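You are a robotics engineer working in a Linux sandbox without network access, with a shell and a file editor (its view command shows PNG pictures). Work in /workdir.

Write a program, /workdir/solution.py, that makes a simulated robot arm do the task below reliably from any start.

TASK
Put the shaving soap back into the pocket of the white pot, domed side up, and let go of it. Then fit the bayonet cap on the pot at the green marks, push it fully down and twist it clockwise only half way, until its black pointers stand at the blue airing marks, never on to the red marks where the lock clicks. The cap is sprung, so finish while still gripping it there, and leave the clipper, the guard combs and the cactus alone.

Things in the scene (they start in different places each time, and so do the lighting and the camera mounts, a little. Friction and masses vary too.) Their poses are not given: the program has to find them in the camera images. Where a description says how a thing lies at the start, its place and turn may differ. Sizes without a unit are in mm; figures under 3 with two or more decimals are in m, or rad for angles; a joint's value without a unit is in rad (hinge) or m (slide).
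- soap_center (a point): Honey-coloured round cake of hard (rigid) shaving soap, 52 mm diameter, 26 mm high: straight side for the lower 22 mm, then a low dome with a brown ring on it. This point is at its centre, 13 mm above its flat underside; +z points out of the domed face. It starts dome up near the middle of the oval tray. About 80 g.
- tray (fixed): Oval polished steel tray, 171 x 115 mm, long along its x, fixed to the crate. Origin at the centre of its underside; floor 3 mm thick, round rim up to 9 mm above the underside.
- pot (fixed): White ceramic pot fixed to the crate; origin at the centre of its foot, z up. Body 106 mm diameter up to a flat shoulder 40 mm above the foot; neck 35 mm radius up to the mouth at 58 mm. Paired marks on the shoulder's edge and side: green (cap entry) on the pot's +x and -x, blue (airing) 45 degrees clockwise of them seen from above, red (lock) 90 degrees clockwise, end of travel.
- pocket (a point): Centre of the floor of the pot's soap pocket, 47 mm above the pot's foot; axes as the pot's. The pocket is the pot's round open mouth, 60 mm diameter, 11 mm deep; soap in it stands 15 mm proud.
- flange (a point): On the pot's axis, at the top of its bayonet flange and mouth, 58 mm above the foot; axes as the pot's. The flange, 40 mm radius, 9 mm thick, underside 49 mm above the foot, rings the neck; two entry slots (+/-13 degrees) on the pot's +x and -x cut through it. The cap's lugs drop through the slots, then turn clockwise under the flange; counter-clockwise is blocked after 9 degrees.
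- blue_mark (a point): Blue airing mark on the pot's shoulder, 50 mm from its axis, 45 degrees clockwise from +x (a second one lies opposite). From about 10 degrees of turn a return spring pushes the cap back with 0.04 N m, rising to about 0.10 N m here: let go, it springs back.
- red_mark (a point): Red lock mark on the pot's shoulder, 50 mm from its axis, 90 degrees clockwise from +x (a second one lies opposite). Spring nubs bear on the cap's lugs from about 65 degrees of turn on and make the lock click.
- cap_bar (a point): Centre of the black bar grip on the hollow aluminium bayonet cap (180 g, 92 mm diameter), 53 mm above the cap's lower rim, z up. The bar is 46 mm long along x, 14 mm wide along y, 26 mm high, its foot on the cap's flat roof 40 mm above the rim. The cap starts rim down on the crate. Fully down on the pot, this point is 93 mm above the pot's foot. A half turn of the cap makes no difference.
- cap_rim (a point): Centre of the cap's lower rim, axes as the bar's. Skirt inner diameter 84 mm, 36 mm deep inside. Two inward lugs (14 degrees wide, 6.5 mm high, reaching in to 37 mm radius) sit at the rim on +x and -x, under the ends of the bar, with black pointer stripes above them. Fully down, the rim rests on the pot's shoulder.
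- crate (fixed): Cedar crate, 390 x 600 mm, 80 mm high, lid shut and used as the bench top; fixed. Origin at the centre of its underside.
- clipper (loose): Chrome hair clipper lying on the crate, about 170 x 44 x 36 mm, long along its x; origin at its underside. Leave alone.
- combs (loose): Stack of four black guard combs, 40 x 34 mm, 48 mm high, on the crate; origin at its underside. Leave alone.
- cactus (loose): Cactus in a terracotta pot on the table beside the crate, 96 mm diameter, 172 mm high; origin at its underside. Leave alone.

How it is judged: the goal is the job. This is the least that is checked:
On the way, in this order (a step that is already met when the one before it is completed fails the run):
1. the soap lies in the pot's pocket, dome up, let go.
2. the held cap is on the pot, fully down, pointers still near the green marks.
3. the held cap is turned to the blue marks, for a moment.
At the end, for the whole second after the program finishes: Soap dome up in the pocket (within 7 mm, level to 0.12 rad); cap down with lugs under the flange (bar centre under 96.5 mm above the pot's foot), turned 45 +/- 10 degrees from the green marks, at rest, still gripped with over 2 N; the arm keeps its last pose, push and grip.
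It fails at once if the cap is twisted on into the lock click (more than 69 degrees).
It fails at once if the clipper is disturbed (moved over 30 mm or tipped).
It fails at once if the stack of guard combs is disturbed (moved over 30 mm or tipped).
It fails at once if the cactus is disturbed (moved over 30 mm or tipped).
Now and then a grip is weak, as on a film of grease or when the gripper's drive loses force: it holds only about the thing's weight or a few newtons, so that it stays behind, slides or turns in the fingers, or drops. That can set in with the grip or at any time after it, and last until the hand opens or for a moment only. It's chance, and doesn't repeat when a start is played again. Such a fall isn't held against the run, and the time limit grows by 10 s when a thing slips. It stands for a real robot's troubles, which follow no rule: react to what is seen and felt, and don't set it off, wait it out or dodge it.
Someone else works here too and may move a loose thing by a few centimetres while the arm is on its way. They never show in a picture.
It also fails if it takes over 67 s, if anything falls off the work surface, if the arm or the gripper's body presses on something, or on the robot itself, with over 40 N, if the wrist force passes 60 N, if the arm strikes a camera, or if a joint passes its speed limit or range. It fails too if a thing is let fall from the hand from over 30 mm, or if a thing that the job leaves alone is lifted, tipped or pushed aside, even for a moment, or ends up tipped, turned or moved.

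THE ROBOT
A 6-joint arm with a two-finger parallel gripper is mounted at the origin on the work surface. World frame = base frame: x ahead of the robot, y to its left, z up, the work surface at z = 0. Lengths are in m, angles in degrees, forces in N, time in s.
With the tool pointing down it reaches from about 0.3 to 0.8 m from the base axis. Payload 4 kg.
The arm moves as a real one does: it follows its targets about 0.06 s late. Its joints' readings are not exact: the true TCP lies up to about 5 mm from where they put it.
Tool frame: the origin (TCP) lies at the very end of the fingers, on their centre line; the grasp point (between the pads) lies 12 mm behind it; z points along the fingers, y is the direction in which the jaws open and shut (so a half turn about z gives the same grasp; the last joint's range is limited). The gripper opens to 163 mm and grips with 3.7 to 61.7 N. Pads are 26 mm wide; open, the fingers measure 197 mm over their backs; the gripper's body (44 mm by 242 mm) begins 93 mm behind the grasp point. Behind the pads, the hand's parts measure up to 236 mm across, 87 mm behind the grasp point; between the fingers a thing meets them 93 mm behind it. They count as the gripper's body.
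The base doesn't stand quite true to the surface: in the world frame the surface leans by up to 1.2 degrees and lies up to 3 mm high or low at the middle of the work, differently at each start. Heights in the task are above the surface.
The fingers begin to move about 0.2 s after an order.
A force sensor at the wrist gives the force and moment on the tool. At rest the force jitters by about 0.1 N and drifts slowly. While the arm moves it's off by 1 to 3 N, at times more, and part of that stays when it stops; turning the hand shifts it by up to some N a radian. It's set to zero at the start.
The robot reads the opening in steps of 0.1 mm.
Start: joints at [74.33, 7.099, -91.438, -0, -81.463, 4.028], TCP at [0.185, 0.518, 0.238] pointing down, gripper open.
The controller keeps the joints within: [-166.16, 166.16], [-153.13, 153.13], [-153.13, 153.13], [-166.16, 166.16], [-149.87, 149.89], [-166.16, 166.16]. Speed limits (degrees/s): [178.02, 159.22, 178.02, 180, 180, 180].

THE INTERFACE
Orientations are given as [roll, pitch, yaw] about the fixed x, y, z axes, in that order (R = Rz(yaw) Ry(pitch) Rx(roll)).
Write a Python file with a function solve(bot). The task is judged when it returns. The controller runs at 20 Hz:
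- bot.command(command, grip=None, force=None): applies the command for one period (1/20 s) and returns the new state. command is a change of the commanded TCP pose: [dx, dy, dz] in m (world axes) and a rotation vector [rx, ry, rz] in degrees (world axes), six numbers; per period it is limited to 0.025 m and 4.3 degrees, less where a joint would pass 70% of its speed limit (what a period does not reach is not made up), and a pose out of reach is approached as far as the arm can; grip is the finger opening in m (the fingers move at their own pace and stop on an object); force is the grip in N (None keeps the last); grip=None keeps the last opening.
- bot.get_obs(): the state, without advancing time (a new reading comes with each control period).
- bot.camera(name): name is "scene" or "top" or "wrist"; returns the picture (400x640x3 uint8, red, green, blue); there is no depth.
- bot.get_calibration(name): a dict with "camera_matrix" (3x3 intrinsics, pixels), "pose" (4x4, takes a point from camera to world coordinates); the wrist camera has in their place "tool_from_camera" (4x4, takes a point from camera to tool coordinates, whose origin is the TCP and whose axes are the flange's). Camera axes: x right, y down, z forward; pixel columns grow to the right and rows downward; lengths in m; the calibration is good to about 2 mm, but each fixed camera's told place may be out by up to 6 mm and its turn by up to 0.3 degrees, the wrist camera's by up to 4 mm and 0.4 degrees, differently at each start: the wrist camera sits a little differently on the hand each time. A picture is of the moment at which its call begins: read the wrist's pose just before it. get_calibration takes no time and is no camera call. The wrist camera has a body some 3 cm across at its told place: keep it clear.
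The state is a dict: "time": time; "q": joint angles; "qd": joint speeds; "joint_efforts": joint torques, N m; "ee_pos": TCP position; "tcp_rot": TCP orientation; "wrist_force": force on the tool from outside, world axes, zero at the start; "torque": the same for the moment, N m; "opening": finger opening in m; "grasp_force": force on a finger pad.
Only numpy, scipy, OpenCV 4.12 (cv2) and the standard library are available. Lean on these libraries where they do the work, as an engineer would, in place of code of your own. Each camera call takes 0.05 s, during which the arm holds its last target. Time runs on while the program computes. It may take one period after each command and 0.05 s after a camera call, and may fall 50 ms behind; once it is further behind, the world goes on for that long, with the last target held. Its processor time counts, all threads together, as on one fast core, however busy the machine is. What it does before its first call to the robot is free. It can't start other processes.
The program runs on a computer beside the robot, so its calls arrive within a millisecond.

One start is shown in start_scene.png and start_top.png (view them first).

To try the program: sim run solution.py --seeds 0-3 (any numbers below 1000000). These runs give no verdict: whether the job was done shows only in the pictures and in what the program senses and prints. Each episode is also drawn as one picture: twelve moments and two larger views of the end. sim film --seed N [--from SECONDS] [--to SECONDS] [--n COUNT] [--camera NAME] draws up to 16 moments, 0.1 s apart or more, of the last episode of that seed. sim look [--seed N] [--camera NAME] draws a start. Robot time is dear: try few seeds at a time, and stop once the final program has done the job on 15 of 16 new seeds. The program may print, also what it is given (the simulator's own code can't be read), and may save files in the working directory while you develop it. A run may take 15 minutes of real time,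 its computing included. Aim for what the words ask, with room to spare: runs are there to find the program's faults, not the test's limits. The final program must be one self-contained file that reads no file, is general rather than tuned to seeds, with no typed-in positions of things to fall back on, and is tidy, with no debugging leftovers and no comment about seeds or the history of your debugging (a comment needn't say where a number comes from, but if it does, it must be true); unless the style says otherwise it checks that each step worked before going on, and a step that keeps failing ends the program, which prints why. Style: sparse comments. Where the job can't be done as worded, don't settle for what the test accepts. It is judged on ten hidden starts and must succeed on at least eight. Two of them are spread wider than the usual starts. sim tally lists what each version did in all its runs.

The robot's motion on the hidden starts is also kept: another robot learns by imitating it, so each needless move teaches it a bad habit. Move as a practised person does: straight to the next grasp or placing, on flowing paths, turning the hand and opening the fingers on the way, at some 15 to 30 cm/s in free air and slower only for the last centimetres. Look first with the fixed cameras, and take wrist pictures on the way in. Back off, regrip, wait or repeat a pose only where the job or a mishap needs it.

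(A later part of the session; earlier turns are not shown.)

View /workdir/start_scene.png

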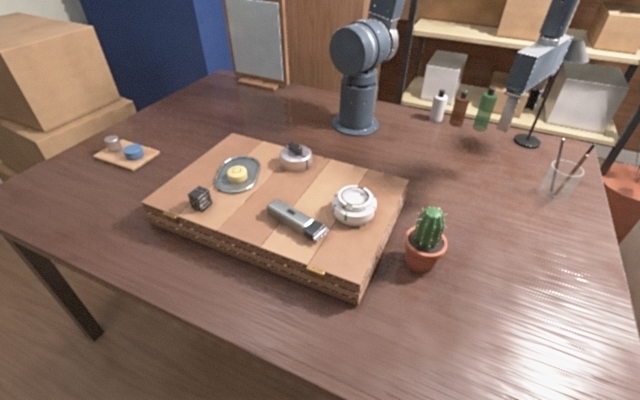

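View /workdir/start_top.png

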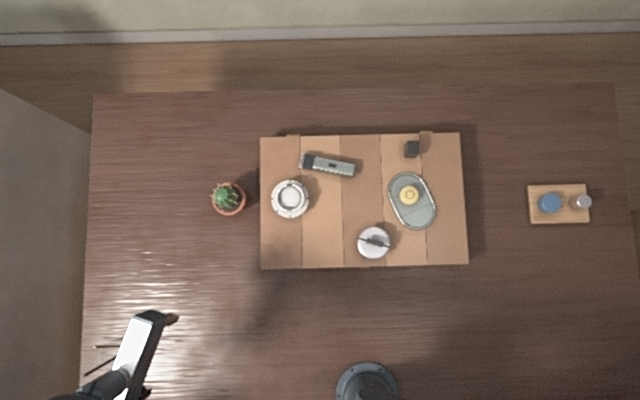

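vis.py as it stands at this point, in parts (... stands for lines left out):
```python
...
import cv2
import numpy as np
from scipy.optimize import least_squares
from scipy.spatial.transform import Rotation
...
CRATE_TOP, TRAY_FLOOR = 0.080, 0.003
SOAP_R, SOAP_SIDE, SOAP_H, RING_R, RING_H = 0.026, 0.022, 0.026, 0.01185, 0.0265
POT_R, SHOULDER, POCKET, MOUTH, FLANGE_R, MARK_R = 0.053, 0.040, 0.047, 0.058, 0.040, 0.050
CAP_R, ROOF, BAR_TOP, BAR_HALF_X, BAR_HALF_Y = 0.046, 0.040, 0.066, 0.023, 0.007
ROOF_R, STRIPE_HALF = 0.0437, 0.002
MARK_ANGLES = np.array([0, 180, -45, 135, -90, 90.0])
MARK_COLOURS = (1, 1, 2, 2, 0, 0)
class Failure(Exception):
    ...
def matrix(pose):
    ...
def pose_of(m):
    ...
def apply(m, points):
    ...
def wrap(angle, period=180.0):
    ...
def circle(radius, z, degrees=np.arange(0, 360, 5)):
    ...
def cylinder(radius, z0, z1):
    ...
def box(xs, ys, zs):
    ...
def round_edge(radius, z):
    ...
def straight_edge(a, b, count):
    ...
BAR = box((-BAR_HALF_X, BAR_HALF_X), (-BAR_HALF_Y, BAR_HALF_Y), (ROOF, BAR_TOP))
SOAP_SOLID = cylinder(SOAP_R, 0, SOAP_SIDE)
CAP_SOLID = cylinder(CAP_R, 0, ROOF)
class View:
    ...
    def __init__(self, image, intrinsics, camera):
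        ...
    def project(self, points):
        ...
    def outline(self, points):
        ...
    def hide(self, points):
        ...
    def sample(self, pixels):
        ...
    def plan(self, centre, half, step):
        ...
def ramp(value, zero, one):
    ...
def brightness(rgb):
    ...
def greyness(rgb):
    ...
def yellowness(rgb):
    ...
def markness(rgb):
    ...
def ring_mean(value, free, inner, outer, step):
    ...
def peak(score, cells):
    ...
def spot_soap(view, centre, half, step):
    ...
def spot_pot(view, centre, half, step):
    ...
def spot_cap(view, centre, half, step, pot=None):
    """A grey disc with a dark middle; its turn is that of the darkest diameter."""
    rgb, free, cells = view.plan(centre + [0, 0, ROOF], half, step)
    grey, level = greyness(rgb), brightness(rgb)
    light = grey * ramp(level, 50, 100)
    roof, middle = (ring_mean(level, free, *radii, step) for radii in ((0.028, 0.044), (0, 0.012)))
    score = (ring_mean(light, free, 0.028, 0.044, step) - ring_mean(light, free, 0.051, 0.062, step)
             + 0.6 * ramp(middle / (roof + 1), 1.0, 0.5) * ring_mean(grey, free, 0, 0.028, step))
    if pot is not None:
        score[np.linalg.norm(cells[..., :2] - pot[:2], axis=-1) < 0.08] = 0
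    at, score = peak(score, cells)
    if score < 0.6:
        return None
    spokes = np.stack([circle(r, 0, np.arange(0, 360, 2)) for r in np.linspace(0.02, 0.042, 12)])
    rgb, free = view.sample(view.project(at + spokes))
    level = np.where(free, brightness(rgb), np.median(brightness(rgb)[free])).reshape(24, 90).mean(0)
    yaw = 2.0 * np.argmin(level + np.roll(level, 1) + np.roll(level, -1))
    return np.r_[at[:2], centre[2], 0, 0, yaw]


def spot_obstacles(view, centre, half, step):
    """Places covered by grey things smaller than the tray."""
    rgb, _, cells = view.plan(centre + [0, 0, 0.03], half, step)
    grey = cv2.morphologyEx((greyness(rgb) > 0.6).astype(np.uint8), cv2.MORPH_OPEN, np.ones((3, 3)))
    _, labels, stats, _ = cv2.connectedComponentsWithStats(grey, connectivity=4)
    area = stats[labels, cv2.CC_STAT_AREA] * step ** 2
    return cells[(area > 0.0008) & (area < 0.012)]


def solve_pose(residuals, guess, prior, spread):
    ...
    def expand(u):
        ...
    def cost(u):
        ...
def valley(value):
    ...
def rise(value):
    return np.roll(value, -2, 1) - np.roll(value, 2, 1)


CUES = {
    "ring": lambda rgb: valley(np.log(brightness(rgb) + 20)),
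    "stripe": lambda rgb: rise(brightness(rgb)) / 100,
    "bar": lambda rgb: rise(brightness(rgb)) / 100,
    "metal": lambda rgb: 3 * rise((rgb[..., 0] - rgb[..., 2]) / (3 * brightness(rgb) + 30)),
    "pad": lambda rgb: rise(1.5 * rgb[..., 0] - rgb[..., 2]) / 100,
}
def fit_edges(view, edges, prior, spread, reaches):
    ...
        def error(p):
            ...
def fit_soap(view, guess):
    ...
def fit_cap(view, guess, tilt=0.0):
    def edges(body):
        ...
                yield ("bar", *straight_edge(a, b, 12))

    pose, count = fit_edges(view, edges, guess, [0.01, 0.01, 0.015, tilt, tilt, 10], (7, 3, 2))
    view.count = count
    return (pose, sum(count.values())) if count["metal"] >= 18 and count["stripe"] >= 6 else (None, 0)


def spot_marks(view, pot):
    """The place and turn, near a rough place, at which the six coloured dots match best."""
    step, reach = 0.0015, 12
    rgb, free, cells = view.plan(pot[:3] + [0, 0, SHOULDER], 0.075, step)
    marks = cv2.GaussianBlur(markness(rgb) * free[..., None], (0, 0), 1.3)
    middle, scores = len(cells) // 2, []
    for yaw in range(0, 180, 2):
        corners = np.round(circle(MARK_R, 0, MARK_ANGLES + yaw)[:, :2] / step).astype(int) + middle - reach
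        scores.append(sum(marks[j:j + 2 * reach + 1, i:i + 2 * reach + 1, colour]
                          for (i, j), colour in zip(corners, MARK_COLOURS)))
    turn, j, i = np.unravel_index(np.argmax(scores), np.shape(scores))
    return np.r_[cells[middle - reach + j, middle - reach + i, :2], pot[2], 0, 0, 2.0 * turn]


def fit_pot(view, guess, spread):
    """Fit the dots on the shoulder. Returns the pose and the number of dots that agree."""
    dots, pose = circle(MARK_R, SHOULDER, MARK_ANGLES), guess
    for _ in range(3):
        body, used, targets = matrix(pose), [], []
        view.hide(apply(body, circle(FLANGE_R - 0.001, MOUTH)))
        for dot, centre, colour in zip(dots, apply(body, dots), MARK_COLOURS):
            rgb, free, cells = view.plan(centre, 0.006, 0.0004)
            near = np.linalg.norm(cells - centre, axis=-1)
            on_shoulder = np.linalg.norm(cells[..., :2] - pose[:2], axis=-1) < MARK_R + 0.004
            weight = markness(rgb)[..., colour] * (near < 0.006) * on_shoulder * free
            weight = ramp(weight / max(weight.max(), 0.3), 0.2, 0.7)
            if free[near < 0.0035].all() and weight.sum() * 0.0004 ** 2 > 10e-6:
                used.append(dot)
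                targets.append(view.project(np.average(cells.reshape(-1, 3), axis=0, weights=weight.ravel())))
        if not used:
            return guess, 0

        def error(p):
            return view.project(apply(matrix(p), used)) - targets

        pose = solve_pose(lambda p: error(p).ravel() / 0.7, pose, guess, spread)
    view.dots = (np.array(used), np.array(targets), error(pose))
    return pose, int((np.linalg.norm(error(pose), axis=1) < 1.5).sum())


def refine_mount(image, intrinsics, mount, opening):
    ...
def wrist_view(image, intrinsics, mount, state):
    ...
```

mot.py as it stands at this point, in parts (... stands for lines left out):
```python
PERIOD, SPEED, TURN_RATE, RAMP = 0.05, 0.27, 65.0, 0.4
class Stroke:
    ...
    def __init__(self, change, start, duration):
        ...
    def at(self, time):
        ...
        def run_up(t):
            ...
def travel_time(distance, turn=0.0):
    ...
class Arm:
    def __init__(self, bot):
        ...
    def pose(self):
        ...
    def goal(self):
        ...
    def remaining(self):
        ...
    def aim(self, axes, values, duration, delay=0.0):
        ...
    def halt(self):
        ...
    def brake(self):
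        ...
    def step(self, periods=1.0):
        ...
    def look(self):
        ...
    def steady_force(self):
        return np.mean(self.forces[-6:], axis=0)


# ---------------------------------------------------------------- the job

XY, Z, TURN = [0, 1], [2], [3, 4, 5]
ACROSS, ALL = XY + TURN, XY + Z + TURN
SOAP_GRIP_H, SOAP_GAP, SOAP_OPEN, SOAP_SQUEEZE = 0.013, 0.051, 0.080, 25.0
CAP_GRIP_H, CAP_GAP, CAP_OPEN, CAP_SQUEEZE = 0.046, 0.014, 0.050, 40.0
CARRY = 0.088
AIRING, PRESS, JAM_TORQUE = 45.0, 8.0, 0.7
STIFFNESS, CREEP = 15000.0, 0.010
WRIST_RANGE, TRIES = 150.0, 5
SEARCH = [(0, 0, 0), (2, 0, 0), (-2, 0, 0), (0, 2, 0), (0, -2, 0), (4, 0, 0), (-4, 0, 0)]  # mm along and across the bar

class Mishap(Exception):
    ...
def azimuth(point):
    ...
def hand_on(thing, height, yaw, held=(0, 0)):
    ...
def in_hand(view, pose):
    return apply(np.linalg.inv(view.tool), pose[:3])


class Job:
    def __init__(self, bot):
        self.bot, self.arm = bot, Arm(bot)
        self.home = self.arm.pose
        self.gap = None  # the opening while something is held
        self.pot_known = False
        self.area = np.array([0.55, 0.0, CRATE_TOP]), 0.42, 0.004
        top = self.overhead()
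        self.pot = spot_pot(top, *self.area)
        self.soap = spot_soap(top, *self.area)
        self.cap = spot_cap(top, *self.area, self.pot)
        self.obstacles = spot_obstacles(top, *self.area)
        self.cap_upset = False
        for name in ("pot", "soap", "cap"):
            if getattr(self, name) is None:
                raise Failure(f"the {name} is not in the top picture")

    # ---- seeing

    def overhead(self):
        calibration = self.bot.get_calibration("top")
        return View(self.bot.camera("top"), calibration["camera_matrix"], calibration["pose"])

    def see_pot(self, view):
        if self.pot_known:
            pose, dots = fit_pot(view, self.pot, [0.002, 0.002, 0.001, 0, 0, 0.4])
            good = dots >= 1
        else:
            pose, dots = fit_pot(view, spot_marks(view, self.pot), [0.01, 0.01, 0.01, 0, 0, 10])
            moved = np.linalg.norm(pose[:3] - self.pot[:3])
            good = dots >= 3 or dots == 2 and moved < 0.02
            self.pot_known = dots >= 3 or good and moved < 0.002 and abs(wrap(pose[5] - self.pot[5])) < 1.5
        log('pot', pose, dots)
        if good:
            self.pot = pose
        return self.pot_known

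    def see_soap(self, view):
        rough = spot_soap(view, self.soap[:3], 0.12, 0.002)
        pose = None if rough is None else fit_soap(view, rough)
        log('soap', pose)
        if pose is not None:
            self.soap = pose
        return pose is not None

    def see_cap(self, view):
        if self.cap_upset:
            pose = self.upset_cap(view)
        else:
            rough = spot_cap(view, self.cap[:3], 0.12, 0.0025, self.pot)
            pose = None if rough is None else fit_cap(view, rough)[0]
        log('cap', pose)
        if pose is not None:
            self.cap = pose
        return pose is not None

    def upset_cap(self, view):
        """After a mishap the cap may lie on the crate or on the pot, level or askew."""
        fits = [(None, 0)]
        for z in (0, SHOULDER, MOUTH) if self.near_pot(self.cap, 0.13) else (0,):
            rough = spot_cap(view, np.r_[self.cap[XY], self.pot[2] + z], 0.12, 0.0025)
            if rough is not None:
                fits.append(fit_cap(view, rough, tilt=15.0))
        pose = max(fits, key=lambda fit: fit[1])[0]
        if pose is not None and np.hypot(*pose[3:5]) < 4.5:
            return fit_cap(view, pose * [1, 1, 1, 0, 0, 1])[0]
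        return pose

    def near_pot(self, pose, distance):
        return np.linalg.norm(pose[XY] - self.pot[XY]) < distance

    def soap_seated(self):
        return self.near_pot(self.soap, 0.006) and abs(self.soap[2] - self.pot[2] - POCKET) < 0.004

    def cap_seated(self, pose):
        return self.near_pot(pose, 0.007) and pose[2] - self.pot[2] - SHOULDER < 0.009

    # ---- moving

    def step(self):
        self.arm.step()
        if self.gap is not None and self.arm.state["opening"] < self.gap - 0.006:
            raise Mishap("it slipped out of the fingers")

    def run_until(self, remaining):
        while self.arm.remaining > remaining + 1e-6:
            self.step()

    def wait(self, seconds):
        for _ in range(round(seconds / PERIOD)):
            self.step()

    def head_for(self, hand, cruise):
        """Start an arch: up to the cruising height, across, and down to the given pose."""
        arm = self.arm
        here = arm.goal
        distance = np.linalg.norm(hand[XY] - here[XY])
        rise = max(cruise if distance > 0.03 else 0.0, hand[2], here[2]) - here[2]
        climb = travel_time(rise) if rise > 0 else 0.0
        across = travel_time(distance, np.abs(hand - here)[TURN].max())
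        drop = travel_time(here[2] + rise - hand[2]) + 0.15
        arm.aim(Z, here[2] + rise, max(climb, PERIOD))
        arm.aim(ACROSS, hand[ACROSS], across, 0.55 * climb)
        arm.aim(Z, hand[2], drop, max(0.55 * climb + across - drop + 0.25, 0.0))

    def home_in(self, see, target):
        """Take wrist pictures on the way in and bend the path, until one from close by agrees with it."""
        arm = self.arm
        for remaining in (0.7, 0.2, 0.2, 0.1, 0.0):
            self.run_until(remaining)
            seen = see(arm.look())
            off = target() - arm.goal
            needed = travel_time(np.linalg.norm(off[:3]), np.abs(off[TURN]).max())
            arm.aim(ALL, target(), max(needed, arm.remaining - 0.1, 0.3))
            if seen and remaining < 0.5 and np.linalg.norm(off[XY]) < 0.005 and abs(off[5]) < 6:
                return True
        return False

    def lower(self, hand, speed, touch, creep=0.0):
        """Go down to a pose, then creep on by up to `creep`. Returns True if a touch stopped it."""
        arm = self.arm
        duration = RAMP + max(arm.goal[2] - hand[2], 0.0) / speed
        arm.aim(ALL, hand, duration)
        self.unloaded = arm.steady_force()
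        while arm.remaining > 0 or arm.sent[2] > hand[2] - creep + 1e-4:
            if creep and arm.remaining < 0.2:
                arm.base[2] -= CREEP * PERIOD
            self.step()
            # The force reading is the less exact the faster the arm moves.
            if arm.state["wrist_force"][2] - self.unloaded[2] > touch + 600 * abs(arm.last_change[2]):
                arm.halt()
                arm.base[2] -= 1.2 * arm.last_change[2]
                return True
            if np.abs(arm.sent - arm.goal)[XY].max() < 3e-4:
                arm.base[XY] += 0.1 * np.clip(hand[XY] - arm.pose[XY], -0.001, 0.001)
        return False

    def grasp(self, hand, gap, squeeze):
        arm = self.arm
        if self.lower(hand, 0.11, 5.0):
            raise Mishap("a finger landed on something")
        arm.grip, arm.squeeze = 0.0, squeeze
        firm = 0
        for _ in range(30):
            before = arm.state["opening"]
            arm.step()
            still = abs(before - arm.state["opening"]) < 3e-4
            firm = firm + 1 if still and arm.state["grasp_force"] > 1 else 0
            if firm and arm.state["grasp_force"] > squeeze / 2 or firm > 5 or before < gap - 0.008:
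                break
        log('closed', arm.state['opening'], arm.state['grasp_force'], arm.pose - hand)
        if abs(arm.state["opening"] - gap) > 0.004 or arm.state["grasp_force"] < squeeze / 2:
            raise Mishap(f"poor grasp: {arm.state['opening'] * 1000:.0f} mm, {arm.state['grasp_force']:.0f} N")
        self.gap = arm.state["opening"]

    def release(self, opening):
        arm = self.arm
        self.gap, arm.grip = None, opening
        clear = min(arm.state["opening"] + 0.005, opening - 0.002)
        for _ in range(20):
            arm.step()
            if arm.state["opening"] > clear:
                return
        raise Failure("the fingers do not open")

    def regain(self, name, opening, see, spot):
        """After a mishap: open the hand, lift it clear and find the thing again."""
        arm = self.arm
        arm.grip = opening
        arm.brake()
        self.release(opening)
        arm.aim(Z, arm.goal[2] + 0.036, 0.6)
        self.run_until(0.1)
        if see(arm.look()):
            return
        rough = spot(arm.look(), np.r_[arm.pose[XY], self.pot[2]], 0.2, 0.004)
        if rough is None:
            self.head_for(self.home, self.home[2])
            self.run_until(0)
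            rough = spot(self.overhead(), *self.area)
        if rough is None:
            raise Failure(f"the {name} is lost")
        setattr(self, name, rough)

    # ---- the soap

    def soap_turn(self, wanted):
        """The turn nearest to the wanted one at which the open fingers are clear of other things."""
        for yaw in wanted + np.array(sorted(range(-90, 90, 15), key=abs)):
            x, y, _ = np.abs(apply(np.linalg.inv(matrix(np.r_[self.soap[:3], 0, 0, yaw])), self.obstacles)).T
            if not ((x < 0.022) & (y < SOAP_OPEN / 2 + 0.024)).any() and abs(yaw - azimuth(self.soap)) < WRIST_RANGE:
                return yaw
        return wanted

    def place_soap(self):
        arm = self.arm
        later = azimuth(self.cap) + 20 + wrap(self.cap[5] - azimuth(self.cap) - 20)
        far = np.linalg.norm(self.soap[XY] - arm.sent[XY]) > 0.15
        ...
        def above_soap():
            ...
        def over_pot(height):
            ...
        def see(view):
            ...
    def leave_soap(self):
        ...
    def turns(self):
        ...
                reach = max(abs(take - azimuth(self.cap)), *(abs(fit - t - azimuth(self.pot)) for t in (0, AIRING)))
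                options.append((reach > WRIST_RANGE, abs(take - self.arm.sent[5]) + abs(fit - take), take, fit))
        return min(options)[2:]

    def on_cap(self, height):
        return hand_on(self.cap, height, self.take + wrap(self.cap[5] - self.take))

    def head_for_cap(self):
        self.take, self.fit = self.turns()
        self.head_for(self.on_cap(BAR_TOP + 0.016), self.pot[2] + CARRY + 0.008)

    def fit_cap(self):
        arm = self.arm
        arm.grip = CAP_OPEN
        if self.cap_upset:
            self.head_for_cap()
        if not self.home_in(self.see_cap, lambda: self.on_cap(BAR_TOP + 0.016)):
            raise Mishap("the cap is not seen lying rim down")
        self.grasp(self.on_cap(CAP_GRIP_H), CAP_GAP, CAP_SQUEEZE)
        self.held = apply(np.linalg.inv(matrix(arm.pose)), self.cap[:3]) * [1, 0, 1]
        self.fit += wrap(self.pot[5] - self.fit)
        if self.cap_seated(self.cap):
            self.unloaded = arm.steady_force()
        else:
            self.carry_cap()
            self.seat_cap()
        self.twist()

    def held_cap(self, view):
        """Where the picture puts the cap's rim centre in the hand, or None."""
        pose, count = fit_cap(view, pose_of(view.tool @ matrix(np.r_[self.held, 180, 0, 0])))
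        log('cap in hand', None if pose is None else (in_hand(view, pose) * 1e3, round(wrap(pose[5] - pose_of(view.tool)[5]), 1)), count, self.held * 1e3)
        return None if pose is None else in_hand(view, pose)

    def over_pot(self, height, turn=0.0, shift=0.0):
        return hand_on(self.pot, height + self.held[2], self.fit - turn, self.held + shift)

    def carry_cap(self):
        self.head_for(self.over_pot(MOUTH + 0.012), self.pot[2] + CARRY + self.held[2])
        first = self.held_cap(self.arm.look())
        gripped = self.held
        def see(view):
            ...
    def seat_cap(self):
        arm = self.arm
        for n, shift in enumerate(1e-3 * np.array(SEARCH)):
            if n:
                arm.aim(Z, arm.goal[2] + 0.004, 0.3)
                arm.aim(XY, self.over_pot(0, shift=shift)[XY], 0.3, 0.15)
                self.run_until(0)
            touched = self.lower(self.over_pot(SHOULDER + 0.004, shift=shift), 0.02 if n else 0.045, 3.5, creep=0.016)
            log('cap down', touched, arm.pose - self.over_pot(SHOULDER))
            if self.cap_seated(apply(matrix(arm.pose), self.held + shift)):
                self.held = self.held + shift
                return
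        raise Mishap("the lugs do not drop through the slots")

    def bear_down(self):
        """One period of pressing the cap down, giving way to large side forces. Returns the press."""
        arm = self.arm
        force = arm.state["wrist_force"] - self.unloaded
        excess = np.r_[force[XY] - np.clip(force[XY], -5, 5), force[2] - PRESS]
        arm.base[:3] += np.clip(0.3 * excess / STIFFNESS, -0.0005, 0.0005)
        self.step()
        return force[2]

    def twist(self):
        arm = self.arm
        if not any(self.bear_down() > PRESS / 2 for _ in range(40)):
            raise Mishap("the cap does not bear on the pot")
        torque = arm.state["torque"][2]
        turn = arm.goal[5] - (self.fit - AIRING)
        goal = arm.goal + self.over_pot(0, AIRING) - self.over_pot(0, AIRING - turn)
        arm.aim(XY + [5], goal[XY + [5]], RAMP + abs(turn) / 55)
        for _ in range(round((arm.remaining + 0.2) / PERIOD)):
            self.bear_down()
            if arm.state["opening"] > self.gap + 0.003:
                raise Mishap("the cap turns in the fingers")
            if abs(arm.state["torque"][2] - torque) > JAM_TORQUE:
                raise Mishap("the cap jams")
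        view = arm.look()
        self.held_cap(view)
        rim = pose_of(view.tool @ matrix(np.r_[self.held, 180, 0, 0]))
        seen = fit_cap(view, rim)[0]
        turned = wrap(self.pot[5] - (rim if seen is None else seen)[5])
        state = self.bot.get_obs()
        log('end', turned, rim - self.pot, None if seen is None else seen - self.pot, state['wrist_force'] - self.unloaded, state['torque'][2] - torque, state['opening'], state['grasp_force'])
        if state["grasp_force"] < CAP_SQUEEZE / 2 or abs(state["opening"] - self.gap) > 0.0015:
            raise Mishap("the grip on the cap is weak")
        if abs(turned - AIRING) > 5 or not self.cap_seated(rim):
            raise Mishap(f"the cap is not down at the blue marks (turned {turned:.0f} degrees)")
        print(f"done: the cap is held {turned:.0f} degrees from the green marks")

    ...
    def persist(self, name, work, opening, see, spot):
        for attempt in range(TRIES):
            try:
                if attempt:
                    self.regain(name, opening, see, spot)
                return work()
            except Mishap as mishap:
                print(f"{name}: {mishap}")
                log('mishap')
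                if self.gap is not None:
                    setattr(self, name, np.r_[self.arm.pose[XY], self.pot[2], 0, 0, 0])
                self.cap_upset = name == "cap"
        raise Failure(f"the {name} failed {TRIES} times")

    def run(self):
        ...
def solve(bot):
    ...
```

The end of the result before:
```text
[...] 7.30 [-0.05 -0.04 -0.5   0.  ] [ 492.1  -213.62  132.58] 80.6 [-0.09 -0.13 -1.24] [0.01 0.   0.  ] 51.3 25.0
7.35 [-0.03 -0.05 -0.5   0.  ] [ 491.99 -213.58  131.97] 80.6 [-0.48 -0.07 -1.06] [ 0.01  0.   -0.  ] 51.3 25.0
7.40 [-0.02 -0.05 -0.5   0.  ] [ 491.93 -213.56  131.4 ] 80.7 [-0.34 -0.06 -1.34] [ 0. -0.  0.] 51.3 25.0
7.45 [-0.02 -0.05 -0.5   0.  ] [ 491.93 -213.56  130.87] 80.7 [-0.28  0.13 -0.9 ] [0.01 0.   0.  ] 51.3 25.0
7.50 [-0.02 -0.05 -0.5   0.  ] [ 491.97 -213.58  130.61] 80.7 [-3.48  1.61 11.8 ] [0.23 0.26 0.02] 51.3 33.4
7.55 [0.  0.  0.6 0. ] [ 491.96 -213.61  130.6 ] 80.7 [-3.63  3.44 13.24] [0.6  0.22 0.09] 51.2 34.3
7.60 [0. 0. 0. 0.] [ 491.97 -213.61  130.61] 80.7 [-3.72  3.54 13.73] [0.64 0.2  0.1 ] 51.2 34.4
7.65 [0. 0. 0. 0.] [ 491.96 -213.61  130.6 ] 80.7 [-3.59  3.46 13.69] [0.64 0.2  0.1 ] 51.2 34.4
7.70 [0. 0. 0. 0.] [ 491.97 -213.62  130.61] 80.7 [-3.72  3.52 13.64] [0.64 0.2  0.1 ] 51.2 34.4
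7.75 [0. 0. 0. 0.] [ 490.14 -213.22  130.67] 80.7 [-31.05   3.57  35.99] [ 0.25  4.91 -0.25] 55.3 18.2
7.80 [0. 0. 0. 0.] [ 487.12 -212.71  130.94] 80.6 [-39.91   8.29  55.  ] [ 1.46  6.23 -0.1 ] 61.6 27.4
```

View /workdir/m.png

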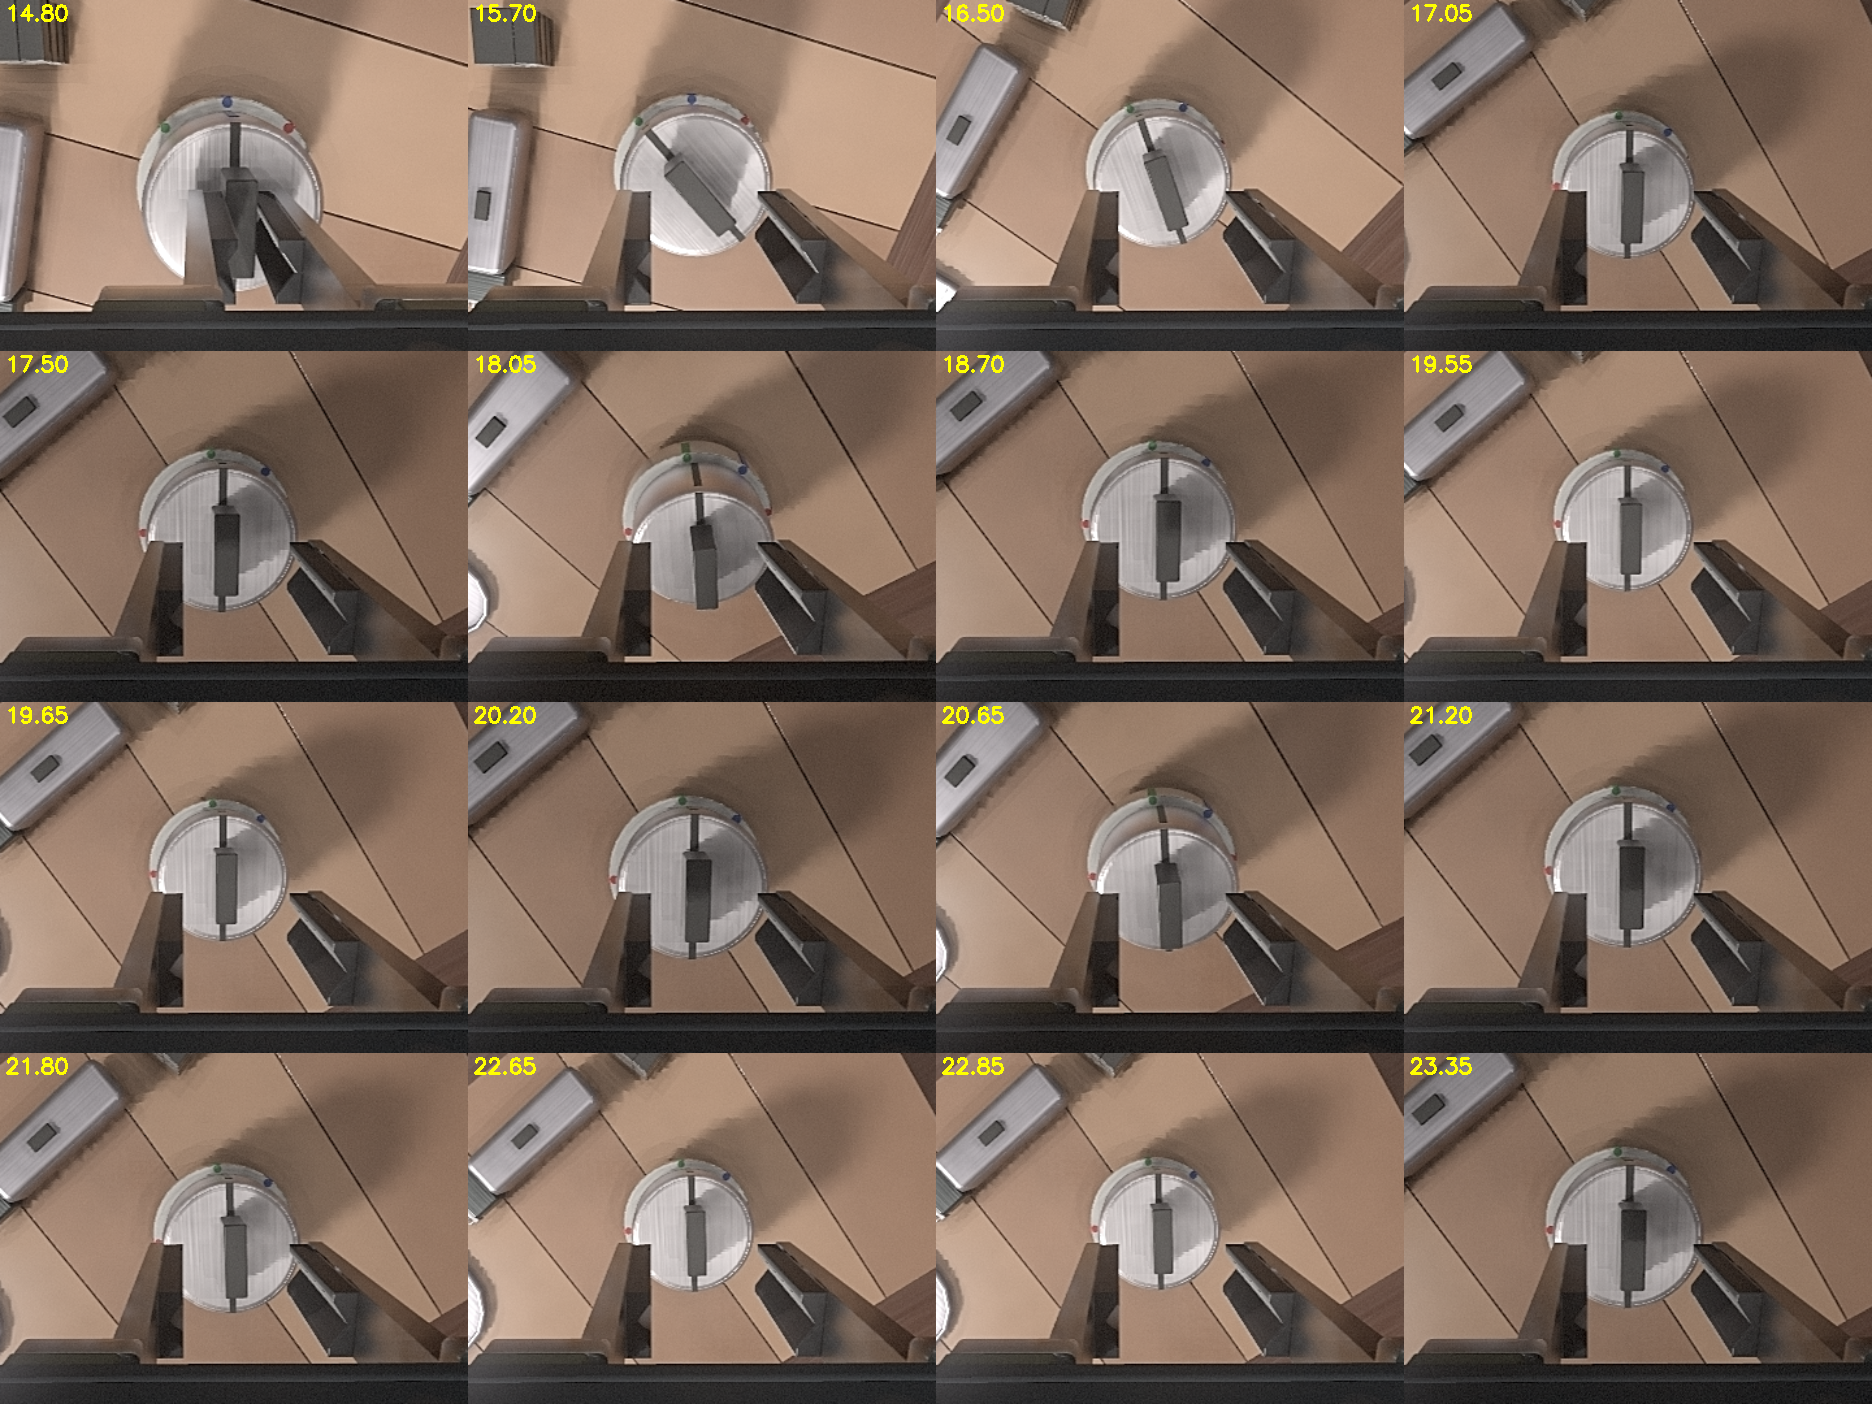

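```bash
cd /workdir; python3 - <<'E'
s=open('vis.py').read()
s=s.replace('''CUES = {''','''def first_rise(value):
    """Like rise, but blind beyond the first clear step: the cap's edge, not the pot's behind it."""
    steps = rise(value)
    steps[:, :2] = 0
    passed = np.roll(np.maximum.accumulate(cv2.blur(steps, (3, 1)), 1) > 0.09, 9, 1)
    passed[:, :9] = False
    return np.where(passed, 0, steps)


CUES = {''').replace('3 * rise((rgb[..., 0] - rgb[..., 2]) /','first_rise(3 * (rgb[..., 0] - rgb[..., 2]) /')
a=s.index("    if score < 0.6:");b=s.index("def spot_obstacles")
s=s[:a]+'''    return turn_cap(view, np.r_[at[:2], centre[2]]) if score > 0.6 else None


def turn_cap(view, place):
    """The pose of a cap at a given place, turned along its darkest diameter."""
    spokes = np.stack([circle(r, ROOF, np.arange(0, 360, 2)) for r in np.linspace(0.02, 0.042, 12)])
    rgb, free = view.sample(view.project(place + spokes))
    level = brightness(rgb)
    level = np.where(free, level, (level * free).sum() / max(free.sum(), 1)).reshape(24, 90).mean(0)
    return np.r_[place, 0, 0, 2.0 * np.argmin(level + np.roll(level, 1) + np.roll(level, -1))]


'''+s[b:]
s=s.replace('"""A grey disc with a dark middle; its turn is that of the darkest diameter."""','"""A grey disc with a dark middle, away from the pot if that is given."""')
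s=s.replace('''def spot_marks(''','''def fit_upset_cap(view, near, pot):
    """After a mishap the cap may lie on the crate or on the pot, level or askew: the best fit wins."""
    by_pot = np.linalg.norm(near[:2] - pot[:2]) < 0.14
    guesses = [turn_cap(view, pot[:3] + [0, 0, z]) for z in (SHOULDER, MOUTH) if by_pot]
    guesses += [spot_cap(view, np.r_[near[:2], pot[2] + z], 0.12, 0.003) for z in ((0, 0.025, 0.055) if by_pot else (0,))]
    best, most = None, 50
    for guess in (g for g in guesses if g is not None):
        for tilt, handicap in ((0.0, 0), (15.0, 10)):
            pose, count = fit_cap(view, guess, tilt)
            if count - handicap > most:
                best, most = pose, count - handicap
    view.most = most
    return best


def spot_marks(''')
open('vis.py','w').write(s)

m=open('mot.py').read()
m=m.replace("0.013, 0.051, 0.080","0.0145, 0.051, 0.080").replace("0.046, 0.014, 0.050","0.046, 0.014, 0.054")
a=m.index("    def see_cap");b=m.index("    def near_pot")
m=m[:a]+'''    def see_cap(self, view):
        if self.cap_state == "upset":
            pose = fit_upset_cap(view, self.cap, self.pot)
        elif self.cap_state == "seated":
            pose = fit_cap(view, turn_cap(view, self.pot[:3] + [0, 0, SHOULDER]))[0]
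        elif self.near_pot(self.cap, 0.09) or self.cap[3:5].any():
            pose = fit_cap(view, self.cap, 5.0 * self.cap[3:5].any())[0]
        else:
            rough = spot_cap(view, self.cap[:3], 0.12, 0.0025, self.pot)
            pose = None if rough is None else fit_cap(view, rough)[0]
        log('cap', pose, self.cap_state)
        if pose is not None:
            self.cap = pose
            self.cap_state = "seated" if self.cap_state == "seated" and self.cap_seated(pose) else "lying"
        return pose is not None

'''+m[b:]
m=m.replace("        self.cap_upset = False\n",'        self.cap_state = "lying"  # or "seated" by the hand, or "upset" and not seen since\n')
a=m.index("    def release");b=m.index("    # ---- the soap")
m=m[:a]+'''    def release(self, opening):
        """Open the fingers, easing off first so that they do not scrape."""
        arm = self.arm
        self.gap, arm.grip = None, opening
        clear = min(arm.state["opening"] + 0.006, opening - 0.002)
        for _ in range(20):
            if arm.state["wrist_force"][2] - self.unloaded[2] > 2.5:
                arm.base[2] += 0.0007
            arm.step()
            if arm.state["opening"] > clear:
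                return
        raise Failure("the fingers do not open")

    def regain(self, name, opening, see, spot):
        """After a mishap: open the hand and find the thing again, from as near as will do."""
        arm = self.arm
        arm.brake()
        self.release(opening)
        if self.cap_state == "seated":
            self.wait(0.3)
            if see(arm.look()) and self.cap_state == "seated":
                return
            self.cap_state = "upset"
        arm.aim(Z, arm.goal[2] + 0.036, 0.6)
        self.run_until(0)
        view = arm.look()
        if see(view):
            return
        rough = spot(view, np.r_[arm.pose[XY], self.pot[2]], 0.2, 0.004)
        if rough is None:
            self.head_for(self.home, self.home[2])
            self.run_until(0)
            rough = spot(self.overhead(), *self.area)
        if rough is None:
            raise Failure(f"the {name} is lost")
        setattr(self, name, rough)

'''+m[b:]
m=m.replace("        self.pot_known = False\n","        self.unloaded = self.arm.steady_force()\n        self.pot_known = False\n",1)
a=m.index("    def head_for_cap");b=m.index("    def held_cap")
m=m[:a]+'''    def head_for_cap(self):
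        self.take, self.fit = self.turns()
        self.head_for(self.on_cap(BAR_TOP + 0.016), self.pot[2] + CARRY + 0.008)
        self.cap_ahead = True

    def fit_cap(self):
        arm = self.arm
        arm.grip = CAP_OPEN
        if self.cap_state == "seated":
            self.take = self.fit
            self.head_for(self.on_cap(CAP_GRIP_H), 0.0)
            self.run_until(0.3)
        else:
            if not arm.remaining:
                self.head_for_cap()
            if not self.home_in(self.see_cap, lambda: self.on_cap(BAR_TOP + 0.016)):
                raise Mishap("the cap is not seen lying rim down")
        self.grasp(self.on_cap(CAP_GRIP_H), CAP_GAP, CAP_SQUEEZE)
        self.held = apply(np.linalg.inv(matrix(arm.pose)), self.cap[:3]) * [1, 0, 1]
        self.fit += wrap(self.pot[5] - self.fit)
        if not self.cap_seated(self.cap):
            self.carry_cap()
            self.seat_cap()
        elif not self.lower(arm.goal, 0.02, 3.5, creep=0.012):
            raise Mishap("the cap does not bear on the pot")
        self.cap_state = "seated"
        self.twist()

'''.replace("        self.cap_ahead = True\n","")+m[b:]
m=m.replace('''        if not any(self.bear_down() > PRESS / 2 for _ in range(40)):
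            raise Mishap("the cap does not bear on the pot")
''','''        for _ in range(3):
            self.bear_down()
''').replace('''side forces. Returns the press."""''','''side forces."""''').replace("        return force[2]\n","")
m=m.replace("            if self.cap_seated(apply(matrix(arm.pose), self.held + shift)):","            if touched and self.cap_seated(apply(matrix(arm.pose), self.held + shift)):")
m=m.replace('''                self.cap_upset = name == "cap"
''','''                if name == "cap" and self.cap_state != "seated":
                    self.cap_state = "upset"
''')
open('mot.py','w').write(m)
E
cat > t2.py <<'E'
import pickle,sys,time
from vis import *
np.set_printoptions(precision=1,suppress=True,linewidth=160)
S_=np.array([1e3,1e3,1e3,1,1,1])
S,I,cal=pickle.load(open('keep_8704.pkl','rb'));c=cal['wrist'];K=c['camera_matrix']
m=refine_mount(I[0][2],K,c['tool_from_camera'],I[0][1]['opening'])
pot=np.array([.559,-.0633,.0818,0,0,151.8])
for n,o,im in I:
    if 15<o['time']<29:
        v=wrist_view(im,K,m,o);t=time.time();p=fit_upset_cap(v,pot,pot);t=time.time()-t
        q,c=fit_cap(v,turn_cap(v,pot[:3]+[0,0,.04]))
        print(round(o['time'],2),p*S_ if p is not None else None,v.most,round(t,2),q*S_ if q is not None else None,c)
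E
python3 t2.py; python3 t.py | grep ^cap | cut -c1-220
```

```text
15.7 [559.2 -64.4 120.4   0.    0.  147.5] 62 0.13 [559.2 -64.4 120.4   0.    0.  147.5] 62
16.5 [558.9 -64.  120.5   0.    0.  147.7] 78 0.13 [558.9 -64.  120.5   0.    0.  147.7] 78
17.05 [559.4 -64.  120.9   0.    0.  147.4] 65 0.12 [559.4 -64.  120.9   0.    0.  147.4] 65
17.5 [559.4 -64.  120.8   0.    0.  147.4] 66 0.12 [559.4 -64.  120.8   0.    0.  147.4] 66
18.05 [560.9 -64.4 122.2   0.    0.  146.8] 75 0.12 [560.9 -64.4 122.3   0.    0.  146.8] 74
18.7 [559.1 -64.  120.1   0.    0.  147.7] 69 0.13 [559.1 -64.  120.1   0.    0.  147.7] 69
19.55 [559.3 -64.  120.8   0.    0.  147.7] 71 0.12 [559.3 -64.  120.8   0.    0.  147.7] 71
19.65 [559.3 -64.  120.8   0.    0.  147.7] 72 0.11 [559.3 -64.  120.8   0.    0.  147.7] 72
20.2 [559.2 -64.1 120.    0.    0.  147.8] 67 0.12 [559.2 -64.1 120.    0.    0.  147.8] 67
20.65 [560.6 -64.1 122.5   0.    0.  146.9] 69 0.11 [560.6 -64.1 122.5   0.    0.  146.9] 69
21.2 [559.3 -64.  120.4   0.    0.  147.7] 69 0.13 [559.4 -64.  120.6   0.    0.  147.7] 68
21.8 [559.4 -64.1 120.8   0.    0.  147.6] 64 0.13 [559.4 -64.1 120.8   0.    0.  147.6] 64
22.65 [559.4 -64.  121.5   0.    0.  147.5] 73 0.12 [559.4 -64.  121.3   0.    0.  147.6] 72
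22.85 [559.3 -63.9 121.3   0.    0.  147.7] 77 0.11 [559.3 -63.9 121.3   0.    0.  147.6] 75
23.35 [559.2 -64.  120.2   0.    0.  147.6] 68 0.12 [559.2 -64.  120.2   0.    0.  147.6] 68
23.8 [559.2 -64.2 120.5   0.    0.  147.7] 64 0.12 [559.5 -64.1 121.2   0.    0.  147.4] 63
24.35 [559.3 -64.  120.5   0.    0.  147.7] 67 0.12 [559.3 -64.  120.5   0.    0.  147.7] 67
24.95 [559.2 -64.1 120.4   0.    0.  147.5] 65 0.13 [559.2 -64.1 120.4   0.    0.  147.5] 65
25.8 [559.4 -64.  121.2   0.    0.  147.5] 73 0.16 [559.4 -64.  121.3   0.    0.  147.5] 70
26.0 [559.5 -64.  121.4   0.    0.  147.5] 75 0.12 [559.5 -64.  121.4   0.    0.  147.5] 74
26.55 [559.2 -64.1 120.    0.    0.  147.8] 64 0.14 [559.2 -64.1 120.    0.    0.  147.8] 64
26.95 [559.4 -64.  120.6   0.    0.  147.7] 75 0.18 [559.4 -64.  120.5   0.    0.  147.7] 74
27.41 [559.3 -64.  120.9   0.    0.  147.5] 65 0.12 [559.3 -64.  120.9   0.    0.  147.5] 65
28.11 [559.2 -64.1 120.1   0.    0.  147.7] 67 0.13 [559.2 -64.1 120.1   0.    0.  147.7] 67
Traceback (most recent call last):
  File "/workdir/t.py", line 17, in <module>
    if k=='cap': g=spot_cap(v,c0,.11,.002);p=fit_cap(v,g);e=v.count,fit_cap(v,g,10)*S
                                                                    ~~~~~~~~~~~~~~~^~
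ValueError: setting an array element with a sequence. The requested array has an inhomogeneous shape after 1 dimensions. The detected shape was (2,) + inhomogeneous part.
```

```bash
cd /workdir; sed -i 's/if not arm.remaining:/if arm.remaining < 0.1:/' mot.py; cat vis.py mot.py dev_tail.py > dev.py; sim run dev.py --seeds 3,4,6-9 | grep -v -E "in hand|drawn"
```

```text
seed 3: ran (18.0 s)
  peaks (forces smoothed over 0.04 s; joint_speed as a share of its limit): {'wrist_N': 12.27, 'joint_speed': 0.3}; upsets: ['cap was moved 25 mm at 1.7 s']
  printed:
    key 79904
    2.65 soap [505.31 -61.09  74.61   0.     0.     0.  ]
    3.20 soap [505.46 -61.51  75.23   0.     0.     0.  ]
    4.40 closed 0.051212 24.99364346265793 [-0.88  0.44 -0.43  0.15 -0.06  0.02]
    5.45 pot [ 494. -205.   80.    0.    0.    0.] 0
    6.00 pot [ 491.61 -214.02   72.82    0.      0.      6.1 ] 4
    6.25 pot [ 491.6  -214.07   72.8     0.      0.      6.06] 4
    7.60 soap down True [-0.01 -0.27 -2.76 -0.01 -0.1   0.03]
    8.25 soap [ 491.55 -214.51  117.05    0.      0.      0.  ]
    8.25 pot [ 491.53 -214.18   72.94    0.      0.      6.04] 3
    9.55 cap [578.76 126.85  76.18   0.     0.    84.31] lying
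    10.05 cap [579.21 127.87  75.73   0.     0.    84.16] lying
    11.30 closed 0.013888000000000001 39.933008551597595 [-0.44  0.1  -0.12  0.09 -0.05  0.02]
    13.10 pot [ 492.01 -213.59   72.85    0.      0.      6.06] 1
    13.65 pot [ 491.97 -213.97   72.86    0.      0.      6.05] 1
    15.05 cap down True [ 0.25  0.42 -0.36 -0.02 -0.1   0.07]
    16.70 end 45.82337325982522 [  0.32   0.49  39.64   0.06  -0.08 -44.88] [  0.31   1.37  40.4    0.06  -0.08 -45.82] [-2.41 -0.55 12.92] 0.10342085233685792 0.013888000000000001 40.02739906311035
    done: the cap is held 46 degrees from the green marks
seed 4: ran (16.3 s)
  peaks (forces smoothed over 0.04 s; joint_speed as a share of its limit): {'wrist_N': 12.63, 'joint_speed': 0.3}
  printed:
    key 8704
    2.35 soap [683.19 199.77  81.58   0.     0.     0.  ]
    2.90 soap [683.81 199.31  82.71   0.     0.     0.  ]
    4.10 closed 0.051088 25.00095158815384 [-0.08  0.16  0.22  0.01 -0.04 -0.02]
    5.65 pot [558.99 -63.62  81.57   0.     0.   152.12] 3
    6.20 pot [558.97 -63.46  81.59   0.     0.   151.96] 3
    7.25 soap down True [ 0.32  0.16  0.34  0.01 -0.14  0.01]
    7.90 soap [559.07 -63.25 129.14   0.     0.     0.  ]
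    7.90 pot [559.01 -63.36  81.68   0.     0.   151.81] 3
    8.60 cap [ 504.09 -227.46   85.57    0.      0.    138.84] lying
    9.10 cap [ 503.28 -228.96   83.68    0.      0.    140.13] lying
    10.35 closed 0.013888000000000001 39.9823933839798 [-0.82 -0.27 -0.29 -0.06  0.02  0.02]
    11.50 pot [558.51 -63.04  81.7    0.     0.   151.81] 1
    12.05 pot [558.91 -63.24  81.69   0.     0.   151.81] 1
    13.35 cap down True [ 0.21 -0.19  0.69  0.04 -0.12 -0.01]
    15.00 end 45.7353188792643 [   0.32   -1.18   40.9     0.11   -0.17 -224.94] [   0.73   -0.48   40.67    0.11   -0.17 -225.74] [ 3.46 -1.63 10.92] 0.23955793605107117 0.013888000000000001 40.050897002220154
    done: the cap is held 46 degrees from the green marks
seed 6: ran (17.3 s)
  peaks (forces smoothed over 0.04 s; joint_speed as a share of its limit): {'wrist_N': 12.08, 'joint_speed': 0.3}
  printed:
    key 27392
    3.35 soap [ 651.58 -196.4    80.21    0.      0.      0.  ]
    3.85 soap [ 651.67 -197.04   81.      0.      0.      0.  ]
    5.05 closed 0.051088 24.9985072016716 [ 0.01  0.54  0.19  0.04 -0.05  0.02]
    7.00 pot [517.6  183.72  82.5    0.     0.   171.98] 3
    7.55 pot [517.86 183.97  82.23   0.     0.   171.98] 3
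    8.65 soap down True [ 0.31 -0.31 -0.38  0.01 -0.12  0.  ]
    9.30 soap [518.39 183.96 129.42   0.     0.     0.  ]
    9.30 pot [517.87 183.9   81.93   0.     0.   171.95] 3
    9.80 cap [570.96  67.18  79.26   0.     0.   165.01] lying
    10.35 cap [571.17  67.09  82.57   0.     0.   164.84] lying
    11.60 closed 0.013764 39.99827206134796 [-0.71  0.25 -0.55 -0.07  0.04  0.02]
    12.60 pot [517.55 183.88  82.1    0.     0.   171.9 ] 2
    13.10 pot [517.79 183.94  82.1    0.     0.   171.9 ] 1
    14.35 cap down True [ 0.36 -0.07  1.38  0.02 -0.13 -0.01]
    16.00 end 45.11804028574039 [   0.36   -0.52   39.92    0.08   -0.07 -224.98] [   0.3    -0.21   38.8     0.08   -0.07 -225.12] [ 4.1  -1.57 13.25] 0.25921290932604607 0.013888000000000001 40.07201671600342
    done: the cap is held 45 degrees from the green marks
seed 7: ran (18.75 s)
  peaks (forces smoothed over 0.04 s; joint_speed as a share of its limit): {'wrist_N': 13.32, 'joint_speed': 0.33}
  printed:
    key 88800
    2.85 soap [645.36 -28.67  79.3    0.     0.     0.  ]
    3.35 soap [645.23 -29.02  79.3    0.     0.     0.  ]
    4.55 closed 0.051212 24.997391402721405 [-0.65  0.25 -0.85  0.07  0.06  0.01]
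    6.00 pot [550.68 213.4   81.58   0.     0.   161.87] 3
    6.50 pot [551.01 213.54  81.52   0.     0.   161.89] 3
    7.70 soap down True [ 0.28 -0.5  -1.77  0.   -0.05 -0.01]
    8.35 soap [551.35 213.08 126.84   0.     0.     0.  ]
    8.35 pot [551.03 213.53  81.4    0.     0.   161.87] 3
    10.00 cap [ 460.78 -209.42   74.18    0.      0.     21.33] lying
    10.55 cap [ 460.22 -210.41   73.24    0.      0.     22.08] lying
    11.80 closed 0.013888000000000001 39.96426165103912 [-0.68 -0.06 -0.81  0.09  0.06  0.01]
    13.95 pot [550.47 213.64  81.54   0.     0.   161.81] 2
    14.45 pot [550.96 213.43  81.53   0.     0.   161.81] 1
    15.80 cap down True [ 0.23 -0.01 -0.2   0.01 -0.07  0.04]
    17.45 end 45.327318577238884 [  -0.14   -0.48   39.92    0.04   -0.05 -224.8 ] [   0.1     0.82   39.75    0.04   -0.05 -225.33] [-2.07  0.11 10.52] 0.1273086236513294 0.013888000000000001 39.97304677963257
    done: the cap is held 45 degrees from the green marks
seed 8: ran (18.95 s)
  peaks (forces smoothed over 0.04 s; joint_speed as a share of its limit): {'wrist_N': 11.69, 'joint_speed': 0.31}; upsets: ['cap was moved 16 mm at 6.2 s']
  printed:
    key 26304
    3.00 soap [ 557.18 -134.48   80.31    0.      0.      0.  ]
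    3.50 soap [ 556.38 -133.88   80.83    0.      0.      0.  ]
    4.70 closed 0.051212 24.99827742576599 [-0.73  0.69 -0.54  0.14 -0.04  0.02]
    6.00 pot [501.56  88.01  79.4    0.     0.    20.4 ] 6
    6.50 pot [501.77  87.35  79.16   0.     0.    20.39] 3
    7.65 soap down True [ 0.17 -0.44 -0.83 -0.   -0.11  0.01]
    8.30 soap [502.09  86.78 125.74   0.     0.     0.  ]
    8.30 pot [501.87  86.99  79.05   0.     0.    20.45] 3
    8.85 cap [580.83 229.49  83.39   0.     0.    46.36] lying
    9.40 cap [582.76 230.9   79.71   0.     0.    46.53] lying
    10.65 closed 0.013764 39.99404311180115 [-0.4   0.07 -0.15  0.03  0.01  0.01]
    11.75 pot [501.87  86.99  79.05   0.     0.    20.45] 0
    12.30 pot [502.17  87.05  79.05   0.     0.    20.44] 1
    13.05 cap down True [ 0.05 -0.13  8.84 -0.03 -0.11 -0.  ]
    cap: the cap jams
    13.60 mishap
    14.50 cap [503.9   86.58 116.46   0.     0.    16.7 ] seated
    15.75 closed 0.013888000000000001 39.98846411705017 [ 0.15  0.04  0.66  0.   -0.07  0.  ]
    17.65 end 45.852513755451696 [  1.93  -0.8   37.36   0.02  -0.1  -44.9 ] [  2.63  -0.06  39.9    0.02  -0.1  -45.85] [-0.53 -1.85  7.58] 0.17013719650150314 0.013888000000000001 40.060123801231384
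    done: the cap is held 46 degrees from the green marks
seed 9: ran (17.95 s)
  peaks (forces smoothed over 0.04 s; joint_speed as a share of its limit): {'wrist_N': 8.03, 'joint_speed': 0.46}; upsets: ['cap was moved 22 mm at 3.0 s']
  printed:
    key 37440
    2.60 soap [505.12 -43.14  81.77   0.     0.     0.  ]
    3.10 soap [504.3  -42.42  82.61   0.     0.     0.  ]
    4.30 closed 0.051212 25.000121891498566 [-1.08  0.28 -1.09 -0.01  0.13 -0.02]
    5.70 pot [494.88 213.92  76.88   0.     0.    19.23] 2
    6.25 pot [494.62 212.46  76.14   0.     0.    19.47] 2
    7.00 soap down True [-0.06 -0.37  2.22 -0.04 -0.01  0.01]
    7.65 soap [494.77 212.13 125.91   0.     0.     0.  ]
    7.65 pot [494.72 212.44  76.46   0.     0.    19.48] 3
    9.30 cap [ 588.24 -219.72   81.02    0.      0.     99.96] lying
    9.85 cap [ 587.23 -219.     78.59    0.      0.    100.16] lying
    11.10 closed 0.013888000000000001 39.902647733688354 [-0.45  0.71 -0.75 -0.1   0.    0.01]
    13.25 pot [494.5  214.18  76.47   0.     0.    19.53] 1
    13.75 pot [494.97 213.1   76.5    0.     0.    19.49] 1
    15.00 cap down True [ 0.45 -0.02  0.97  0.   -0.09  0.01]
    16.65 end 45.81753221968347 [  0.61  -0.51  40.81   0.08  -0.07 -45.01] [  0.53  -0.17  41.04   0.08  -0.07 -45.82] [ 0.63 -0.9   7.36] 0.13698910055341784 0.013888000000000001 39.861663579940796
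    done: the cap is held 46 degrees from the green marks
6 run
```

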